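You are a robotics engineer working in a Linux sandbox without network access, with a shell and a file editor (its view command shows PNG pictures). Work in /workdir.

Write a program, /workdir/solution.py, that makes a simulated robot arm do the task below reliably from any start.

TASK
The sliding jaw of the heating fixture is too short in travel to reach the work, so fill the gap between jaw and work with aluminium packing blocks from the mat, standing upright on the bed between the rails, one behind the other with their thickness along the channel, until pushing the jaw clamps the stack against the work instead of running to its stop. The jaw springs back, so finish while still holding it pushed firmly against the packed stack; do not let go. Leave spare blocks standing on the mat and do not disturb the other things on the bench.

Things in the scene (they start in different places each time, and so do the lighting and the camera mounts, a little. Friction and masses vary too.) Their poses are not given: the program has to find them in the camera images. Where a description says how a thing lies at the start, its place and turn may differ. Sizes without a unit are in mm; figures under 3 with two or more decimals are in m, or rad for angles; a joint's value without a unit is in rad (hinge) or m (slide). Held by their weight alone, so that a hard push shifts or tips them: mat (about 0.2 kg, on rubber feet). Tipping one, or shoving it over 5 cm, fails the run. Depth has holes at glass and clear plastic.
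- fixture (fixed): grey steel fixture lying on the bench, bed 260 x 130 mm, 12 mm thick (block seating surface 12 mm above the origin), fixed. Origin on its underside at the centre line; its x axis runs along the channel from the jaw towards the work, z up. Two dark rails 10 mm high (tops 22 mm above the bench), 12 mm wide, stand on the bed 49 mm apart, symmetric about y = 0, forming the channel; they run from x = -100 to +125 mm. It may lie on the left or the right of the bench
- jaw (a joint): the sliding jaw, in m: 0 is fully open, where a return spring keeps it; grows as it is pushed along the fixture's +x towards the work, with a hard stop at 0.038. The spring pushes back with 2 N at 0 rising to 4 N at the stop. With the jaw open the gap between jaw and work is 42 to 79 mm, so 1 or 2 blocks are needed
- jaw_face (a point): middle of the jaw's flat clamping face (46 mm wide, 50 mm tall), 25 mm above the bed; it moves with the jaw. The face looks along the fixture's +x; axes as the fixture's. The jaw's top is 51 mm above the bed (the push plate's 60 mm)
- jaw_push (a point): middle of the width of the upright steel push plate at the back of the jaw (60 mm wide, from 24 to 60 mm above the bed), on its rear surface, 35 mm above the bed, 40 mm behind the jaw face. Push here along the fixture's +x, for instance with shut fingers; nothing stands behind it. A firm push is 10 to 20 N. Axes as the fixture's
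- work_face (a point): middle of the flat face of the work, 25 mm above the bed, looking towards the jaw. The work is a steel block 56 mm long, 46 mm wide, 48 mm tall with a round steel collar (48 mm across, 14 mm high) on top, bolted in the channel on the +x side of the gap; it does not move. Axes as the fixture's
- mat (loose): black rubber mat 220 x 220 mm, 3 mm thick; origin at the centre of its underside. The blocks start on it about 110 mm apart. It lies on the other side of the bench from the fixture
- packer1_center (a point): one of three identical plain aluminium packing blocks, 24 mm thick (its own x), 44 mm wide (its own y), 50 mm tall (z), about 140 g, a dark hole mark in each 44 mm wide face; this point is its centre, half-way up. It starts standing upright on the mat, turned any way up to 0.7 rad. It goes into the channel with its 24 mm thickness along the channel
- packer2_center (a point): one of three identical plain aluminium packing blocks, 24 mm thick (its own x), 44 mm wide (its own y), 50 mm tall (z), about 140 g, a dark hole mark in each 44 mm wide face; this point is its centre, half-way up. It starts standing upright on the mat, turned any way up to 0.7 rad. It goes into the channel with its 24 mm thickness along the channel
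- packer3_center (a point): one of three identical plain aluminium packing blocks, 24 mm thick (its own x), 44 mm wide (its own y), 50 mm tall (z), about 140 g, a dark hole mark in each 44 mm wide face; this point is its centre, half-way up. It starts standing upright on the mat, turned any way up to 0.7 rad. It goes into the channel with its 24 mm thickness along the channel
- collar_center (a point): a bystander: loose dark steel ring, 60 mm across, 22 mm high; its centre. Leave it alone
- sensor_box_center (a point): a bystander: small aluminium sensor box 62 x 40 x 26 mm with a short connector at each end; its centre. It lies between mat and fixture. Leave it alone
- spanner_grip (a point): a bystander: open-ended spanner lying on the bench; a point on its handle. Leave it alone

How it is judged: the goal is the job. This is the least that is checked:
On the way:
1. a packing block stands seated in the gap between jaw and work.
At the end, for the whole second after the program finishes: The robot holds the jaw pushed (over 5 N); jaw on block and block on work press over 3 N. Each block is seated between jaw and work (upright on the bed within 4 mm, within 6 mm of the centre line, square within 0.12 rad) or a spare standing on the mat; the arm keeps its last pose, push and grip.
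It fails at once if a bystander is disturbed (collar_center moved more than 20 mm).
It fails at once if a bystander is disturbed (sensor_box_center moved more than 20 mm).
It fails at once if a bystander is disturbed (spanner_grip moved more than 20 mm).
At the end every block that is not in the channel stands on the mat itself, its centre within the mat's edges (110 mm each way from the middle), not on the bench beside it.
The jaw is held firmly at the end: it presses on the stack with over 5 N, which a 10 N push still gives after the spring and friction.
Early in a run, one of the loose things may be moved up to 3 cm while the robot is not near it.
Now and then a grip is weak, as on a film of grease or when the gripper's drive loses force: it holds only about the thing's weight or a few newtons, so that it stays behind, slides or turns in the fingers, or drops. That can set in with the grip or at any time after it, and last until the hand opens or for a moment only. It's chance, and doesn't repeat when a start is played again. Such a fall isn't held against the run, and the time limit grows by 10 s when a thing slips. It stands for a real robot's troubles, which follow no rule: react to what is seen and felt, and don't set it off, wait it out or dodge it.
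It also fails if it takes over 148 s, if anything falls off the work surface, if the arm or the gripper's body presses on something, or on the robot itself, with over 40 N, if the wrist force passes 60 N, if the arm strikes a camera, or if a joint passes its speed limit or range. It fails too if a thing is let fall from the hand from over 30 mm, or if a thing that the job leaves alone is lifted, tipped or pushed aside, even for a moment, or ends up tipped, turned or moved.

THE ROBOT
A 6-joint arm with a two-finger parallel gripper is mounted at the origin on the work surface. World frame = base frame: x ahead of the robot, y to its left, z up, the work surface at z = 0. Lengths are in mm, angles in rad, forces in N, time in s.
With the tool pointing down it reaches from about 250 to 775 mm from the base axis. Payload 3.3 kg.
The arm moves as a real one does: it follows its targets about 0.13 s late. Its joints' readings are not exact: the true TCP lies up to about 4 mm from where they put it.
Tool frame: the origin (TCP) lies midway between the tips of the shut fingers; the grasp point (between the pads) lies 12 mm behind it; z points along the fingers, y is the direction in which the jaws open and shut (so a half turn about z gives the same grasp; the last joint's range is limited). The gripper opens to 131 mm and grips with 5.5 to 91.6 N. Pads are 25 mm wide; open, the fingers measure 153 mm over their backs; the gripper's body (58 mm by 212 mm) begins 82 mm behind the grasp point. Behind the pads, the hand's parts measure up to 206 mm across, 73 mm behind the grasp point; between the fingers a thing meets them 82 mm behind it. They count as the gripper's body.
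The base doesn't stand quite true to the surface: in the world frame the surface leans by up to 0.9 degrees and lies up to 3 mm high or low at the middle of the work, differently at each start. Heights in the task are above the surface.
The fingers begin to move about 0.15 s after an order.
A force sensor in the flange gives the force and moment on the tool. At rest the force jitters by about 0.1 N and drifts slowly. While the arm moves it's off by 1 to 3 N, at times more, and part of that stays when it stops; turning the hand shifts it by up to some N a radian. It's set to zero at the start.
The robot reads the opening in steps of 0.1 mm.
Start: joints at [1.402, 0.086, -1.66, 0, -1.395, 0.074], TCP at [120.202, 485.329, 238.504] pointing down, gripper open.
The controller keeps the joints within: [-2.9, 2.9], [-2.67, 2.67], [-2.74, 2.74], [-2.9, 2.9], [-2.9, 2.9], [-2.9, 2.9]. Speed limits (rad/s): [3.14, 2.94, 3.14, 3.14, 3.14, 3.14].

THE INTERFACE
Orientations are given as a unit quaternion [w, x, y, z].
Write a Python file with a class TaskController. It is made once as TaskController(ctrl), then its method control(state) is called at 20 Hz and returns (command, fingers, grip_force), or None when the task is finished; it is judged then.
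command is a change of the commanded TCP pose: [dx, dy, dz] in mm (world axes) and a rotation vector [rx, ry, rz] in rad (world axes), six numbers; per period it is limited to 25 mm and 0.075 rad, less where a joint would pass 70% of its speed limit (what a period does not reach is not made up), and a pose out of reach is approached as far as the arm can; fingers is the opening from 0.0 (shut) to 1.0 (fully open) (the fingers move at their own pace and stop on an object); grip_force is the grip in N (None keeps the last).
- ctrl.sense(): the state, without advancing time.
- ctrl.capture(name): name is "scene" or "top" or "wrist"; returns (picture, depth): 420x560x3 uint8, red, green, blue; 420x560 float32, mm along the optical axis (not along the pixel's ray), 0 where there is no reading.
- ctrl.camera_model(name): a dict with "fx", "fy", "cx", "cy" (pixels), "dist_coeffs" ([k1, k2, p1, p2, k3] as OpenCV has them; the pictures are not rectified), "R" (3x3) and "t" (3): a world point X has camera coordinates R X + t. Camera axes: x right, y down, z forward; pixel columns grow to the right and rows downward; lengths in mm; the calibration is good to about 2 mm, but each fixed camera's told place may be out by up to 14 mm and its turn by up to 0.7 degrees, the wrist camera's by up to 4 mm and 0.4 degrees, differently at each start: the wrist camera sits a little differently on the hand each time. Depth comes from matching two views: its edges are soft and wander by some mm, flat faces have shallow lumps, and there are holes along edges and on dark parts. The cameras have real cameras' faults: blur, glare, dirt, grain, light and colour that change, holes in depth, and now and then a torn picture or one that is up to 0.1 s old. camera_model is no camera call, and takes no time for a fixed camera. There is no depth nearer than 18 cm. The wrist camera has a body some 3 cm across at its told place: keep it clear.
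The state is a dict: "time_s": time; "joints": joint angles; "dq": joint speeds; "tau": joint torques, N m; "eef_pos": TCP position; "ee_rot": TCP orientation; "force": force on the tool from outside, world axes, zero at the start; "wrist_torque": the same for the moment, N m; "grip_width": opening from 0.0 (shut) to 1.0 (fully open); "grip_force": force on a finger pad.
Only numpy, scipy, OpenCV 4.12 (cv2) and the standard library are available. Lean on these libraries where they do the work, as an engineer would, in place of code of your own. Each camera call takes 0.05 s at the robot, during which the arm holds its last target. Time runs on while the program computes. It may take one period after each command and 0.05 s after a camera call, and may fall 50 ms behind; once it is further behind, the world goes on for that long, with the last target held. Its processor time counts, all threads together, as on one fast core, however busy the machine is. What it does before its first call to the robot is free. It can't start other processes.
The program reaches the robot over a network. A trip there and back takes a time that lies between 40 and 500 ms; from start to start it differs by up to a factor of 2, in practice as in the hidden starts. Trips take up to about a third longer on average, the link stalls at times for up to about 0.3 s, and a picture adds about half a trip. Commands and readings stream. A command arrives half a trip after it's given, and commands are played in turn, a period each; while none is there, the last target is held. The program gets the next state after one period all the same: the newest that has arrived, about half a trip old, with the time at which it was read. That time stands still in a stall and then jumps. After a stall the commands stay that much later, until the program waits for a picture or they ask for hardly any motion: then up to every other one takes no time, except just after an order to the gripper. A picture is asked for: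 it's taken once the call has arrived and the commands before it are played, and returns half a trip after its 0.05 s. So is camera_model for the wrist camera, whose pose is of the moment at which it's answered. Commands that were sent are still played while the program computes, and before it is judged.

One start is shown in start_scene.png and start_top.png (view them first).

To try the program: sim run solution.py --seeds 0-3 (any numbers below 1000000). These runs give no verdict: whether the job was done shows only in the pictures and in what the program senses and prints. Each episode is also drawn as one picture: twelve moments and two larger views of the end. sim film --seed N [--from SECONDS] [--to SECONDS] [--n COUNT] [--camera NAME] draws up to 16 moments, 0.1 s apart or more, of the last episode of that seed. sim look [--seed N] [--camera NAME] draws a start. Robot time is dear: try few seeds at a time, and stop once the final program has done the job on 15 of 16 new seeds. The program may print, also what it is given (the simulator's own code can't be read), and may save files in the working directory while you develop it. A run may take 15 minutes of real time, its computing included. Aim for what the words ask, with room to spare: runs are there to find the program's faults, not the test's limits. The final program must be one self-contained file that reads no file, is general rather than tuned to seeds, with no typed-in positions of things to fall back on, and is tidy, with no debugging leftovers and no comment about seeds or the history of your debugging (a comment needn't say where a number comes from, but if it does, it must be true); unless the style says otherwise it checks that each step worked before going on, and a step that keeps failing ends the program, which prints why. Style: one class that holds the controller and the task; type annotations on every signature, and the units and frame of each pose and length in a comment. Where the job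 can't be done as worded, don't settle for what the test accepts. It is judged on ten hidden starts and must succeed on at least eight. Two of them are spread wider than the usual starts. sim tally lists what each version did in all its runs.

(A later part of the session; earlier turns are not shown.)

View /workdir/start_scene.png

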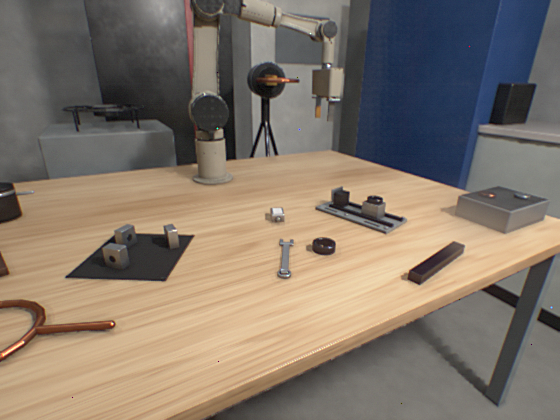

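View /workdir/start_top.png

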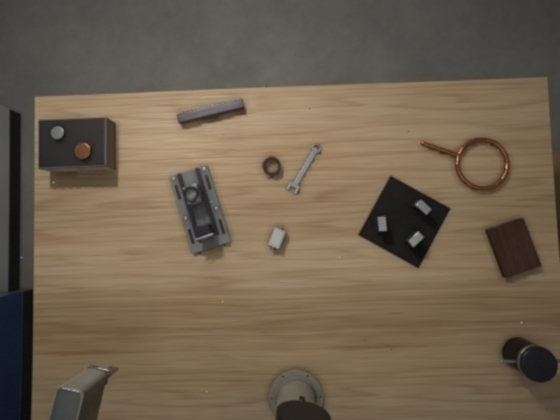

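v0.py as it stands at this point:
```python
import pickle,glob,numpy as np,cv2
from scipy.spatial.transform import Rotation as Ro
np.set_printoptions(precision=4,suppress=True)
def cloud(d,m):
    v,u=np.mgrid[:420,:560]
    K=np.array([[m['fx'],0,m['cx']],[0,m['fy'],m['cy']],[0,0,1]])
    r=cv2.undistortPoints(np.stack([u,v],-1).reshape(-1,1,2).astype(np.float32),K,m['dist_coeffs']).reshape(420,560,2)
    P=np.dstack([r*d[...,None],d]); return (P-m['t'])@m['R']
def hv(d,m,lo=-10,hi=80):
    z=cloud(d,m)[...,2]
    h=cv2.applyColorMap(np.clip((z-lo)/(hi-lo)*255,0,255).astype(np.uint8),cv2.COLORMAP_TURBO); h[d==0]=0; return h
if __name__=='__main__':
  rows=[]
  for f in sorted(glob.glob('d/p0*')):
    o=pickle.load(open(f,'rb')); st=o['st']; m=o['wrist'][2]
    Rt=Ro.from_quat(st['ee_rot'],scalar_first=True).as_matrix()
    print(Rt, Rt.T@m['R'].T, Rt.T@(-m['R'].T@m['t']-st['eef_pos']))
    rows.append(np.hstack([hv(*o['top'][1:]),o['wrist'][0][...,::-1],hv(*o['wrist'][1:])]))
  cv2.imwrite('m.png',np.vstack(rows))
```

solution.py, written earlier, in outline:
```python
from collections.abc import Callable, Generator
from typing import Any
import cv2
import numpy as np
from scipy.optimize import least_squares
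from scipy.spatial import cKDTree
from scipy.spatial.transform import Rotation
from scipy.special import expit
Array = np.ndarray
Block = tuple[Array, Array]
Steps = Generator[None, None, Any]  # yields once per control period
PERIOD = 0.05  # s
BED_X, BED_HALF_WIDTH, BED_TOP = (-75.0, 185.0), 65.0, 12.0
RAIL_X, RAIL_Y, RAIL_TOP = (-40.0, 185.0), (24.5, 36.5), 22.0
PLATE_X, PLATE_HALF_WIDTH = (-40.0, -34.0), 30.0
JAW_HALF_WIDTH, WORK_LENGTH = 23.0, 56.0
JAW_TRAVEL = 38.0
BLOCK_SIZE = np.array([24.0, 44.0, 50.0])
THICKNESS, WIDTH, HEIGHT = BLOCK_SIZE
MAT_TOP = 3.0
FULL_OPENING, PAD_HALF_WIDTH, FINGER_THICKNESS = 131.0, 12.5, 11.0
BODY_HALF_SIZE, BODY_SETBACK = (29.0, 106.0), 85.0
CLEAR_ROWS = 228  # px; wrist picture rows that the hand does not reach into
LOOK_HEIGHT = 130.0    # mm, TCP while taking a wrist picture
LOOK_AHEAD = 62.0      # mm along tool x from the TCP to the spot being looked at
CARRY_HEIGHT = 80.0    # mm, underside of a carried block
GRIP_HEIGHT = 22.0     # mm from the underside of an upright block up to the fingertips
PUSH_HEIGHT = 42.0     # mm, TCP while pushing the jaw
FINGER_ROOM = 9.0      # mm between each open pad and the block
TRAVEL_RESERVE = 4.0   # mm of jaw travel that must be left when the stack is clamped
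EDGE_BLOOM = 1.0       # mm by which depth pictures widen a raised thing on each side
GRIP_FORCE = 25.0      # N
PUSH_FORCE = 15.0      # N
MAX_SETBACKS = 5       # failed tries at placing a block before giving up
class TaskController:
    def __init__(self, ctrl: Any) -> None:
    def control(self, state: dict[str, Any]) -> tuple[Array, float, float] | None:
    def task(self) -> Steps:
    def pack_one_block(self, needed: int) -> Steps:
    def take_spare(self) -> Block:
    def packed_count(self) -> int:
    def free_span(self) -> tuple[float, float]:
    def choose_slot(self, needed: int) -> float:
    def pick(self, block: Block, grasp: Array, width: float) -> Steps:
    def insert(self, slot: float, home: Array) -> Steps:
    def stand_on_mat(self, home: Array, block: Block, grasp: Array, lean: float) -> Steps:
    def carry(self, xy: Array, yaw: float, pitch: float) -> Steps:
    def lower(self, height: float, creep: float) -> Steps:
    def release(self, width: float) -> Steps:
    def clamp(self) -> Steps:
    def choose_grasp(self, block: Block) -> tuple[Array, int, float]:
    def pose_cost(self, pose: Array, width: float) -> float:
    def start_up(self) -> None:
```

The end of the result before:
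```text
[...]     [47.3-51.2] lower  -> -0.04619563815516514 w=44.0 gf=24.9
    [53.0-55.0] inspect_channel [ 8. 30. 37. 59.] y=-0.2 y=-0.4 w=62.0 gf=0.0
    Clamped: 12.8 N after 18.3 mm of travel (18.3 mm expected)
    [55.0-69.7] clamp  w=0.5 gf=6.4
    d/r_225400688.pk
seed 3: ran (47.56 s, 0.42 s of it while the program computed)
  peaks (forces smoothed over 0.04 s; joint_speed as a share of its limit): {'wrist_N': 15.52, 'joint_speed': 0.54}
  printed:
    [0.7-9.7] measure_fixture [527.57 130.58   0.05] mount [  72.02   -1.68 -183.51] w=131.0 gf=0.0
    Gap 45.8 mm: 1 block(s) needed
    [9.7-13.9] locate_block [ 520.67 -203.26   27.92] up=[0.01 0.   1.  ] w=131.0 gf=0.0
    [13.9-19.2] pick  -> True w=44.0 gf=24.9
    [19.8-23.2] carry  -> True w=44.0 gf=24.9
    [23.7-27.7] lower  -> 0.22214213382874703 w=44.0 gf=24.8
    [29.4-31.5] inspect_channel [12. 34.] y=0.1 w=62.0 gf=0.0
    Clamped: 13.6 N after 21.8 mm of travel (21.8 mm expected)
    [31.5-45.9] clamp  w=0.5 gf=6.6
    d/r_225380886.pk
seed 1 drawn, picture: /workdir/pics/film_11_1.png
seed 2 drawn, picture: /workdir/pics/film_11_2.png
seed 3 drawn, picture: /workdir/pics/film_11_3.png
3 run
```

```bash
cd /workdir; cat > lg.py <<'E'
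import pickle,sys,numpy as np
np.set_printoptions(precision=1,suppress=True,floatmode='fixed')
V,L,F,G=pickle.load(open(sys.argv[1],'rb')); a,b=map(float,sys.argv[2:4]); k=int(sys.argv[4]) if len(sys.argv)>4 else 1
for st,t,o,ph in L[::k]:
    if a<=st['time_s']<=b: print('%.2f'%st['time_s'],t[:3],st['eef_pos'],'F',st['force'],'w%.1f g%.1f'%(st['grip_width']*131,st['grip_force']),ph)
E
cat > vw.py <<'E'
from v0 import *
import sys
from solution import Rotation
ims=[]
for f in sys.argv[2:]:
  V,L,F,G=pickle.load(open(f,'rb'))
  for v in V:
    if v[0]!='wrist': continue
    held=38<v[4]['grip_width']*131<50
    if sys.argv[1]=='held' and not held: continue
    d=cv2.applyColorMap(np.clip((v[2]-170)/180*255,0,255).astype(np.uint8),cv2.COLORMAP_TURBO); d[v[2]==0]=0
    im=np.ascontiguousarray(v[1][...,::-1])
    if sys.argv[1]=='held': im=cv2.resize(np.vstack([im[190:330,190:370],d[190:330,190:370]]),None,fx=2,fy=2)
    else: im=cv2.resize(np.vstack([im[:320],d[:320]]),None,fx=.7,fy=.7)
    cv2.putText(im,'%.1f'%v[4]['time_s'],(5,20),0,.7,(0,255,255),2); ims.append(im)
n=4
while len(ims)%n: ims.append(ims[0]*0)
cv2.imwrite('m.png',np.vstack([np.hstack(ims[i:i+n]) for i in range(0,len(ims),n)]))
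E
python3 lg.py d/r_225382055.pk 15.5 27 2; python3 lg.py d/r_225382055.pk 34 45 4; python3 vw.py held d/r_225382055.pk d/r_225400688.pk d/r_225380886.pk
```

View /workdir/m.png

View /workdir/pics/film_11_2.png

```text
15.51 [480.7 -98.4  28.8] [481.0 -98.2  45.9] F [-0.7  0.1  0.3] w62.0 g0.0 pick
15.61 [480.7 -98.4  28.8] [480.9 -98.2  38.4] F [-1.1 -0.6 -0.4] w62.0 g0.0 pick
15.69 [480.7 -98.4  28.8] [480.6 -98.2  33.1] F [-1.0 -0.3 -0.9] w62.0 g0.0 pick
15.79 [480.7 -98.4  28.8] [480.3 -98.1  29.8] F [-0.9 -0.4 -0.5] w62.0 g0.0 pick
15.88 [480.7 -98.4  28.8] [480.6 -98.2  29.3] F [-1.1 -0.6  0.1] w62.0 g0.0 pick
15.99 [480.7 -98.4  28.8] [480.8 -98.2  29.3] F [-1.1 -0.7  0.1] w62.0 g0.0 pick
16.09 [480.7 -98.4  28.8] [480.9 -98.2  29.4] F [-1.5 -0.6  0.0] w62.0 g0.0 pick
16.21 [480.7 -98.4  28.8] [480.9 -98.2  29.4] F [-1.3 -0.8  0.1] w62.0 g0.0 pick
16.31 [480.7 -98.4  28.8] [480.9 -98.2  29.3] F [-1.4 -0.6  0.2] w62.0 g0.0 pick
16.40 [480.7 -98.4  28.8] [480.9 -98.2  29.4] F [-1.1 -0.8  0.1] w62.0 g0.0 pick
16.50 [480.7 -98.4  28.8] [480.9 -98.2  29.3] F [-1.3 -0.6  0.2] w47.6 g0.0 pick
16.54 [480.7 -98.4  28.8] [480.9 -98.1  29.3] F [-1.7 -1.0  1.9] w44.0 g24.9 pick
16.60 [480.7 -98.4  28.8] [480.9 -98.1  29.3] F [-1.0 -1.0  1.9] w44.0 g24.9 pick
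16.80 [480.7 -98.4  29.0] [480.9 -98.1  29.3] F [-1.1 -1.0  1.9] w44.0 g24.9 pick
16.89 [480.7 -98.4  31.6] [480.9 -98.1  29.3] F [-0.9 -0.9  2.0] w44.0 g24.9 pick
17.01 [480.7 -98.4  38.6] [480.8 -98.0  29.2] F [-0.6 -0.9  1.1] w44.0 g9.2 pick
17.11 [480.7 -98.4  48.1] [480.9 -98.0  29.2] F [-0.7 -0.8  1.4] w44.0 g8.8 pick
17.21 [480.7 -98.4  57.7] [480.9 -98.0  29.2] F [-0.8 -0.5  1.3] w44.0 g8.8 pick
17.29 [480.7 -98.4  67.3] [480.9 -98.0  29.2] F [-0.6 -0.8  1.0] w44.0 g8.8 pick
17.40 [480.7 -98.4  76.9] [480.7 -98.0  29.4] F [-0.3 -1.0 -1.5] w44.0 g8.8 pick
17.50 [480.7 -98.4  86.6] [477.5 -97.6  33.2] F [-1.1 -0.3 -2.0] w44.0 g8.8 pick
17.59 [480.7 -98.4  96.0] [477.8 -97.6  39.8] F [-1.1  0.1 -2.0] w43.8 g25.0 pick
17.67 [480.7 -98.4 103.1] [479.0 -97.8  46.5] F [-1.2 -0.8 -1.6] w43.8 g25.0 pick
17.77 [480.7 -98.4 105.6] [480.1 -97.9  56.7] F [-1.7 -0.6 -1.2] w43.8 g25.0 pick
17.82 [480.7 -98.4 105.8] [480.5 -98.0  62.7] F [-0.6 -0.1 -1.5] w43.8 g25.0 pick
17.93 [480.7 -98.4 105.8] [480.8 -98.0  72.7] F [-0.6 -0.1 -1.3] w43.8 g25.0 pick
18.06 [480.7 -98.4 105.8] [480.9 -98.0  85.6] F [-0.3  0.2 -1.3] w43.8 g25.0 pick
18.18 [480.7 -98.4 105.8] [481.0 -98.0  96.3] F [-0.8 -0.5 -0.7] w43.8 g25.0 pick
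18.23 [480.7 -98.4 105.8] [481.2 -98.1 100.7] F [-1.2 -0.4 -0.4] w43.8 g25.0 pick
18.33 [480.7 -98.4 105.8] [481.4 -98.1 105.1] F [-0.4 -0.6 -0.9] w43.8 g25.0 pick
19.05 [480.0 -97.8 105.8] [480.8 -98.0 106.2] F [-0.9 -0.3 -1.5] w43.8 g25.0 carry
19.12 [475.9 -94.7 105.8] [480.9 -98.0 106.2] F [-1.4 -0.9 -1.6] w43.8 g25.0 carry
19.23 [467.0 -87.4 105.8] [480.9 -98.0 106.2] F [-1.0 -0.8 -1.6] w43.8 g25.0 carry
19.32 [455.4 -76.6 105.9] [480.9 -98.0 106.2] F [-1.1 -0.8 -1.5] w43.8 g25.0 carry
19.44 [444.2 -64.3 105.9] [480.9 -98.0 106.2] F [-0.9 -0.5 -1.6] w43.8 g25.0 carry
19.53 [434.6 -50.7 105.9] [481.0 -98.0 106.6] F [-0.8 -1.0 -1.9] w43.8 g25.0 carry
19.63 [426.2 -36.3 106.0] [480.4 -97.2 108.2] F [-0.1 -1.6 -0.9] w43.8 g25.0 carry
19.73 [419.7 -20.9 106.0] [473.3 -92.3 107.8] F [-0.4 -2.0 -0.9] w43.8 g25.0 carry
19.86 [414.7  -5.0 106.0] [459.0 -81.0 107.0] F [-1.1 -1.5 -1.7] w43.8 g25.0 carry
19.93 [411.3  11.3 106.0] [450.7 -72.4 107.2] F [-1.5 -1.6 -1.6] w43.8 g25.0 carry
20.02 [409.3  27.9 106.1] [442.0 -61.9 107.5] F [-2.0 -1.0 -1.6] w43.8 g25.0 carry
20.16 [408.4  44.5 106.1] [429.1 -42.4 107.7] F [-2.5 -0.4 -0.0] w43.8 g25.0 carry
20.22 [408.5  61.2 106.1] [424.7 -33.8 107.8] F [-2.6  0.2 -0.6] w43.8 g25.0 carry
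20.31 [409.3  77.9 106.2] [418.9 -19.8 107.8] F [-2.2 -1.4 -1.9] w43.8 g25.0 carry
20.45 [410.6  94.5 106.2] [412.6   2.8 107.9] F [-1.3 -0.6 -2.8] w43.8 g25.0 carry
20.56 [412.2 111.1 106.2] [409.8  20.5 107.9] F [-2.9 -1.7 -1.3] w43.8 g25.0 carry
20.64 [414.0 127.7 106.3] [408.5  34.3 108.0] F [-3.3 -0.8 -1.2] w43.8 g25.0 carry
20.74 [415.7 144.3 106.3] [406.8  50.6 107.9] F [-3.1 -1.8 -1.0] w43.8 g25.0 carry
20.86 [417.3 160.9 106.3] [406.0  69.6 107.8] F [-3.5 -2.3 -1.2] w43.8 g25.0 carry
20.94 [418.4 177.5 106.4] [406.9  83.4 108.0] F [-3.4 -1.6 -1.7] w43.8 g25.0 carry
21.04 [419.0 194.2 106.4] [408.5 100.0 108.1] F [-3.5 -1.6 -0.5] w43.8 g25.0 carry
21.15 [418.7 210.9 106.4] [410.4 117.8 108.2] F [-3.3 -1.0 -2.4] w43.8 g25.0 carry
21.26 [417.5 227.5 106.5] [412.5 135.8 108.2] F [-4.1 -0.6 -1.7] w43.8 g25.0 carry
21.35 [415.0 244.0 106.5] [414.3 151.0 108.3] F [-4.5 -1.2 -1.3] w43.8 g25.0 carry
21.45 [411.1 260.2 106.5] [416.0 167.8 108.4] F [-3.8 -2.0 -0.5] w43.8 g25.0 carry
21.51 [405.9 275.1 106.5] [416.9 177.6 108.4] F [-4.7 -1.4 -2.7] w43.8 g25.0 carry
21.61 [401.1 285.6 106.6] [417.9 194.5 108.5] F [-5.5 -2.0 -0.8] w43.8 g25.0 carry
21.65 [398.8 290.2 106.6] [418.1 201.5 108.5] F [-3.6 -0.6 -0.9] w43.8 g25.0 carry
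21.75 [398.4 291.0 106.6] [417.5 218.3 108.6] F [-4.4 -2.2 -1.0] w43.8 g25.0 carry
21.90 [398.4 291.0 106.6] [414.3 243.0 108.7] F [-6.0 -2.1 -0.8] w43.8 g25.0 carry
21.95 [398.4 291.0 106.6] [412.5 251.1 108.7] F [-4.2 -0.7 -1.5] w43.8 g25.0 carry
22.05 [398.4 291.0 106.6] [408.1 266.5 108.7] F [-4.2 -1.5 -0.9] w43.8 g25.0 carry
22.24 [398.4 291.0 106.6] [399.9 286.2 108.7] F [-4.9  0.2 -1.0] w43.8 g25.0 carry
22.34 [398.4 291.0 106.6] [398.4 289.6 108.5] F [-5.6 -0.5 -0.7] w43.8 g25.0 carry
22.44 [398.4 291.0 106.6] [398.4 290.5 108.0] F [-4.9 -0.8 -0.9] w43.8 g25.0 carry
22.55 [398.4 291.0 106.6] [398.5 290.7 107.4] F [-5.4 -0.8 -0.9] w43.8 g25.0 carry/settle
23.12 [398.4 291.0 105.7] [398.4 291.2 107.0] F [-5.4 -0.6 -0.7] w43.8 g25.0 lower
23.20 [398.4 291.0 102.2] [398.4 291.3 107.0] F [-5.3 -0.5 -0.8] w43.8 g25.0 lower
23.30 [398.4 291.0  97.7] [398.4 291.3 107.0] F [-5.3 -0.4 -0.9] w43.8 g25.0 lower
23.43 [398.4 291.0  93.3] [398.5 291.3 107.0] F [-5.6 -0.5 -0.6] w43.8 g25.0 lower
23.53 [398.4 291.0  88.9] [398.4 291.2 107.0] F [-5.3 -0.7 -0.8] w43.8 g25.0 lower
23.61 [398.4 291.0  84.5] [398.3 291.2 106.6] F [-5.3 -0.7 -0.6] w43.8 g25.0 lower
23.69 [398.4 291.0  80.1] [398.3 291.1 105.4] F [-5.5 -1.0 -0.9] w43.8 g25.0 lower
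23.84 [398.4 291.0  75.7] [399.7 292.3 100.0] F [-5.3 -1.0 -0.7] w43.8 g25.0 lower
23.96 [398.4 291.0  71.2] [398.8 291.5  93.9] F [-5.0 -0.2 -1.2] w43.8 g25.0 lower
24.05 [398.4 291.0  66.8] [398.5 291.3  89.7] F [-5.6 -0.5 -1.0] w43.8 g25.0 lower
24.15 [398.4 291.0  62.4] [398.5 291.3  85.5] F [-5.5 -0.4 -0.7] w43.8 g25.0 lower
24.22 [398.4 291.0  58.0] [398.3 291.1  83.5] F [-5.7 -0.3 -0.9] w43.8 g25.0 lower
24.37 [398.4 291.0  54.5] [398.8 291.5  79.8] F [-5.0 -0.6 -0.9] w43.8 g25.0 lower
24.46 [398.4 291.0  53.6] [398.6 291.4  75.9] F [-5.1 -0.9 -0.5] w43.8 g25.0 lower
24.55 [398.4 291.0  53.6] [398.4 291.3  71.6] F [-5.1 -0.8 -1.3] w43.8 g25.0 lower
24.62 [398.4 291.0  53.6] [398.4 291.2  68.5] F [-5.5 -0.5 -1.4] w43.8 g25.0 lower
24.72 [398.4 291.0  53.6] [398.4 291.2  64.1] F [-5.3 -0.1 -1.0] w43.8 g25.0 lower
24.85 [398.4 291.0  53.6] [398.4 291.2  58.4] F [-4.9 -0.9 -0.6] w43.8 g25.0 lower
24.91 [398.4 291.0  53.6] [398.3 291.1  56.3] F [-5.2 -0.7 -1.6] w43.8 g25.0 lower
25.01 [398.4 291.0  53.6] [398.2 291.0  54.3] F [-4.8 -0.9 -1.2] w43.8 g25.0 lower/settle
25.15 [398.4 291.0  53.2] [398.4 291.2  54.0] F [-5.2 -0.6 -0.7] w43.8 g25.0 lower
25.23 [398.4 291.0  52.1] [398.4 291.2  54.0] F [-5.4 -0.7 -0.8] w43.8 g25.0 lower
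25.37 [398.4 291.0  50.9] [398.5 291.3  54.0] F [-5.4 -0.7 -0.8] w43.8 g25.0 lower
25.44 [398.4 291.0  49.7] [398.5 291.3  54.0] F [-5.2 -0.6 -0.6] w43.8 g25.0 lower
25.54 [398.4 291.0  48.5] [398.5 291.3  54.0] F [-5.2 -0.7 -0.8] w43.8 g25.0 lower
25.67 [398.4 291.0  47.4] [398.6 291.5  54.0] F [-4.9 -0.5 -0.5] w43.8 g25.0 lower
25.77 [398.4 291.0  46.2] [398.7 291.5  53.2] F [-5.3 -0.2 -0.7] w43.8 g25.0 lower
25.87 [398.4 291.0  45.0] [398.5 291.3  51.8] F [-5.4 -0.1 -1.0] w43.8 g25.0 lower
25.87 [398.4 291.0  43.8] [398.5 291.3  51.8] F [-5.4 -0.1 -1.0] w43.8 g25.0 lower
25.96 [398.4 291.0  42.6] [398.4 291.2  50.6] F [-5.2 -0.6 -0.8] w43.8 g25.0 lower
26.15 [398.4 291.0  41.4] [398.4 291.2  48.3] F [-5.4 -0.8 -1.2] w43.8 g25.0 lower
26.24 [398.4 291.0  40.2] [398.4 291.2  47.3] F [-4.8 -0.7 -1.1] w43.8 g25.0 lower
26.37 [398.4 291.0  39.1] [398.4 291.3  45.8] F [-5.4 -0.5 -1.0] w43.8 g25.0 lower
26.43 [398.4 291.0  38.0] [398.4 291.3  45.0] F [-5.4 -1.1 -1.2] w43.8 g25.0 lower
26.52 [398.4 291.0  37.6] [398.4 291.2  44.1] F [-5.0 -0.6 -0.9] w43.8 g25.0 lower
26.65 [398.5 291.3  42.6] [398.5 291.3  42.6] F [-5.4 -1.9  9.2] w43.8 g25.0 lower
26.74 [398.5 291.3  42.6] [398.6 291.3  42.5] F [-7.9 -2.8 21.3] w43.8 g25.0 release
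26.80 [398.5 291.3  42.6] [398.9 291.5  42.5] F [-8.7 -3.4 28.2] w43.8 g25.0 release
26.91 [398.5 291.3  42.6] [399.4 291.7  42.4] F [-10.6  -4.1  40.8] w43.8 g25.0 release
34.10 [320.1 265.9  47.4] [318.5 265.6  47.8] F [-5.7 -0.5  0.3] w0.5 g0.0 clamp
34.30 [324.6 267.4  47.4] [318.5 265.6  47.8] F [-5.7 -0.7  0.3] w0.5 g0.0 clamp
34.47 [329.2 268.8  47.4] [318.4 265.7  47.8] F [-5.7 -0.9  0.4] w0.5 g0.0 clamp
34.70 [333.7 270.3  47.4] [319.0 266.1  46.1] F [-5.9 -1.1  0.2] w0.5 g0.0 clamp
34.90 [338.3 271.7  47.4] [325.8 268.9  47.3] F [-5.2 -1.4 -0.1] w0.5 g0.0 clamp
35.05 [342.1 272.9  47.4] [329.8 269.9  47.5] F [-9.3  0.4  0.2] w0.5 g1.5 clamp
35.26 [342.2 273.0  47.4] [334.7 271.1  47.5] F [-9.4  0.5 -1.3] w0.5 g1.6 clamp
35.47 [342.2 273.0  47.4] [339.3 272.3  47.6] F [-10.3   1.0  -1.2] w0.5 g1.8 clamp
35.69 [342.2 273.0  47.4] [342.1 273.1  47.6] F [-9.6  0.7 -1.8] w0.5 g1.7 clamp
35.89 [342.2 273.0  47.4] [342.1 273.1  47.7] F [-9.9  0.7 -2.1] w0.5 g1.7 clamp
36.07 [342.2 273.0  47.4] [342.1 273.1  47.7] F [-9.4  0.1 -2.6] w0.5 g1.6 clamp
36.29 [342.2 273.0  47.4] [342.1 273.1  47.7] F [-9.3 -0.0 -2.8] w0.5 g1.6 clamp
36.47 [342.4 273.1  47.4] [342.1 273.1  47.7] F [-9.6 -0.6 -2.9] w0.5 g1.7 clamp
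36.68 [343.2 273.3  47.4] [342.1 273.1  47.7] F [-9.5 -0.6 -3.2] w0.5 g1.7 clamp
36.90 [343.2 273.3  47.4] [342.1 273.1  47.8] F [-9.4 -1.1 -3.5] w0.5 g1.7 clamp
37.04 [343.2 273.3  47.4] [342.4 273.2  47.9] F [-9.4 -1.9 -3.3] w0.5 g1.8 clamp
37.27 [343.2 273.3  47.4] [343.3 273.5  48.0] F [-9.0 -2.5 -1.6] w0.5 g1.8 clamp
37.46 [343.2 273.3  47.4] [343.4 273.5  48.0] F [-8.5 -2.8 -1.0] w0.5 g1.8 clamp
37.59 [343.7 273.5  47.4] [343.4 273.5  48.0] F [-8.6 -2.7 -1.2] w0.5 g1.8 clamp
37.88 [344.1 273.6  47.4] [343.4 273.5  48.0] F [-8.8 -3.1 -1.4] w0.5 g1.8 clamp
38.09 [344.1 273.6  47.4] [343.5 273.5  48.0] F [-8.8 -2.6  1.3] w0.5 g1.8 clamp
38.28 [344.1 273.6  47.4] [344.0 273.8  47.9] F [-7.6 -4.5  2.4] w0.5 g1.8 clamp
38.48 [344.1 273.6  47.4] [344.3 273.9  47.9] F [-8.5 -2.6  1.6] w0.5 g1.8 clamp
38.70 [344.2 273.6  47.4] [344.4 273.9  47.9] F [-9.0 -1.5  1.6] w0.5 g1.8 clamp
38.83 [345.0 273.9  47.4] [344.4 273.9  47.9] F [-8.8 -0.8  1.3] w0.5 g1.8 clamp
38.92 [345.1 273.9  47.4] [344.4 273.8  47.9] F [-9.2 -0.6  1.2] w0.5 g1.8 clamp
39.28 [345.1 273.9  47.4] [344.4 273.9  47.9] F [-9.7  0.5 -0.8] w0.5 g1.8 clamp
39.48 [345.1 273.9  47.4] [344.8 274.0  47.9] F [-9.6  0.2  0.5] w0.5 g1.8 clamp
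39.69 [345.1 273.9  47.4] [345.4 274.2  47.9] F [-8.3 -0.1  0.4] w0.5 g1.3 clamp
39.85 [345.8 274.2  47.4] [345.4 274.2  47.9] F [-8.3  0.1  0.2] w0.5 g1.3 clamp
40.10 [346.0 274.2  47.4] [345.4 274.2  47.9] F [-8.4 -0.5  0.8] w0.5 g1.3 clamp
40.24 [346.0 274.2  47.4] [345.2 274.1  47.9] F [-8.3  0.1  1.0] w0.5 g1.3 clamp
40.47 [346.0 274.2  47.4] [345.8 274.3  47.9] F [-9.5 -0.3  2.3] w0.5 g1.8 clamp
40.69 [346.0 274.2  47.4] [346.0 274.4  47.9] F [-9.7 -0.2  2.3] w0.5 g1.8 clamp
40.87 [346.2 274.3  47.4] [346.0 274.4  47.9] F [-9.5 -0.4  2.2] w0.5 g1.8 clamp
41.02 [347.0 274.5  47.4] [346.0 274.4  47.8] F [-9.5 -0.1  2.2] w0.5 g1.8 clamp
41.27 [347.0 274.5  47.4] [346.0 274.4  47.9] F [-9.3 -0.4  2.4] w0.5 g1.8 clamp
41.46 [347.0 274.5  47.4] [346.2 274.4  47.8] F [-11.2  -0.5   4.0] w0.5 g2.6 clamp
41.67 [347.0 274.5  47.4] [346.3 274.5  47.8] F [-15.5  -1.9   9.3] w0.5 g4.9 clamp
41.89 [347.0 274.5  47.4] [346.3 274.5  47.8] F [-15.7  -2.3   9.7] w0.5 g5.0 clamp
42.10 [347.5 274.7  47.4] [346.3 274.5  47.8] F [-15.4  -2.3   9.4] w0.5 g5.0 clamp
42.24 [347.5 274.7  47.4] [346.2 274.5  47.8] F [-15.8  -2.2   9.2] w0.5 g5.0 clamp
42.51 [347.5 274.7  47.4] [346.3 274.5  47.8] F [-16.0  -2.8  10.6] w0.5 g5.5 clamp
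42.68 [347.5 274.7  47.4] [346.2 274.5  47.8] F [-17.6  -2.8  11.6] w0.5 g6.1 clamp
42.89 [347.5 274.7  47.4] [346.3 274.4  47.8] F [-17.9  -2.6  11.6] w0.5 g6.1 clamp
43.10 [347.7 274.8  47.4] [346.3 274.4  47.8] F [-17.7  -2.7  11.7] w0.5 g6.1 clamp
43.24 [347.7 274.8  47.4] [346.3 274.5  47.8] F [-17.6  -2.9  11.7] w0.5 g6.1 clamp
43.48 [347.7 274.8  47.4] [346.3 274.5  47.9] F [-17.6  -3.1  11.5] w0.5 g6.1 clamp
43.68 [347.7 274.8  47.4] [346.3 274.5  47.8] F [-18.5  -3.5  12.9] w0.5 g6.6 clamp
43.83 [347.7 274.8  47.4] [346.3 274.4  47.8] F [-18.5  -3.4  12.6] w0.5 g6.6 clamp
44.01 [347.7 274.8  47.4] [346.3 274.4  47.8] F [-18.3  -3.7  12.8] w0.5 g6.6 clamp
44.19 [347.7 274.8  47.4] [346.3 274.4  47.8] F [-18.6  -3.6  13.0] w0.5 g6.6 clamp
44.48 [347.7 274.8  47.4] [346.2 274.4  47.8] F [-18.4  -3.8  12.7] w0.5 g6.6 clamp
44.67 [347.7 274.8  47.4] [346.3 274.4  47.8] F [-18.2  -3.5  12.7] w0.5 g6.6
```

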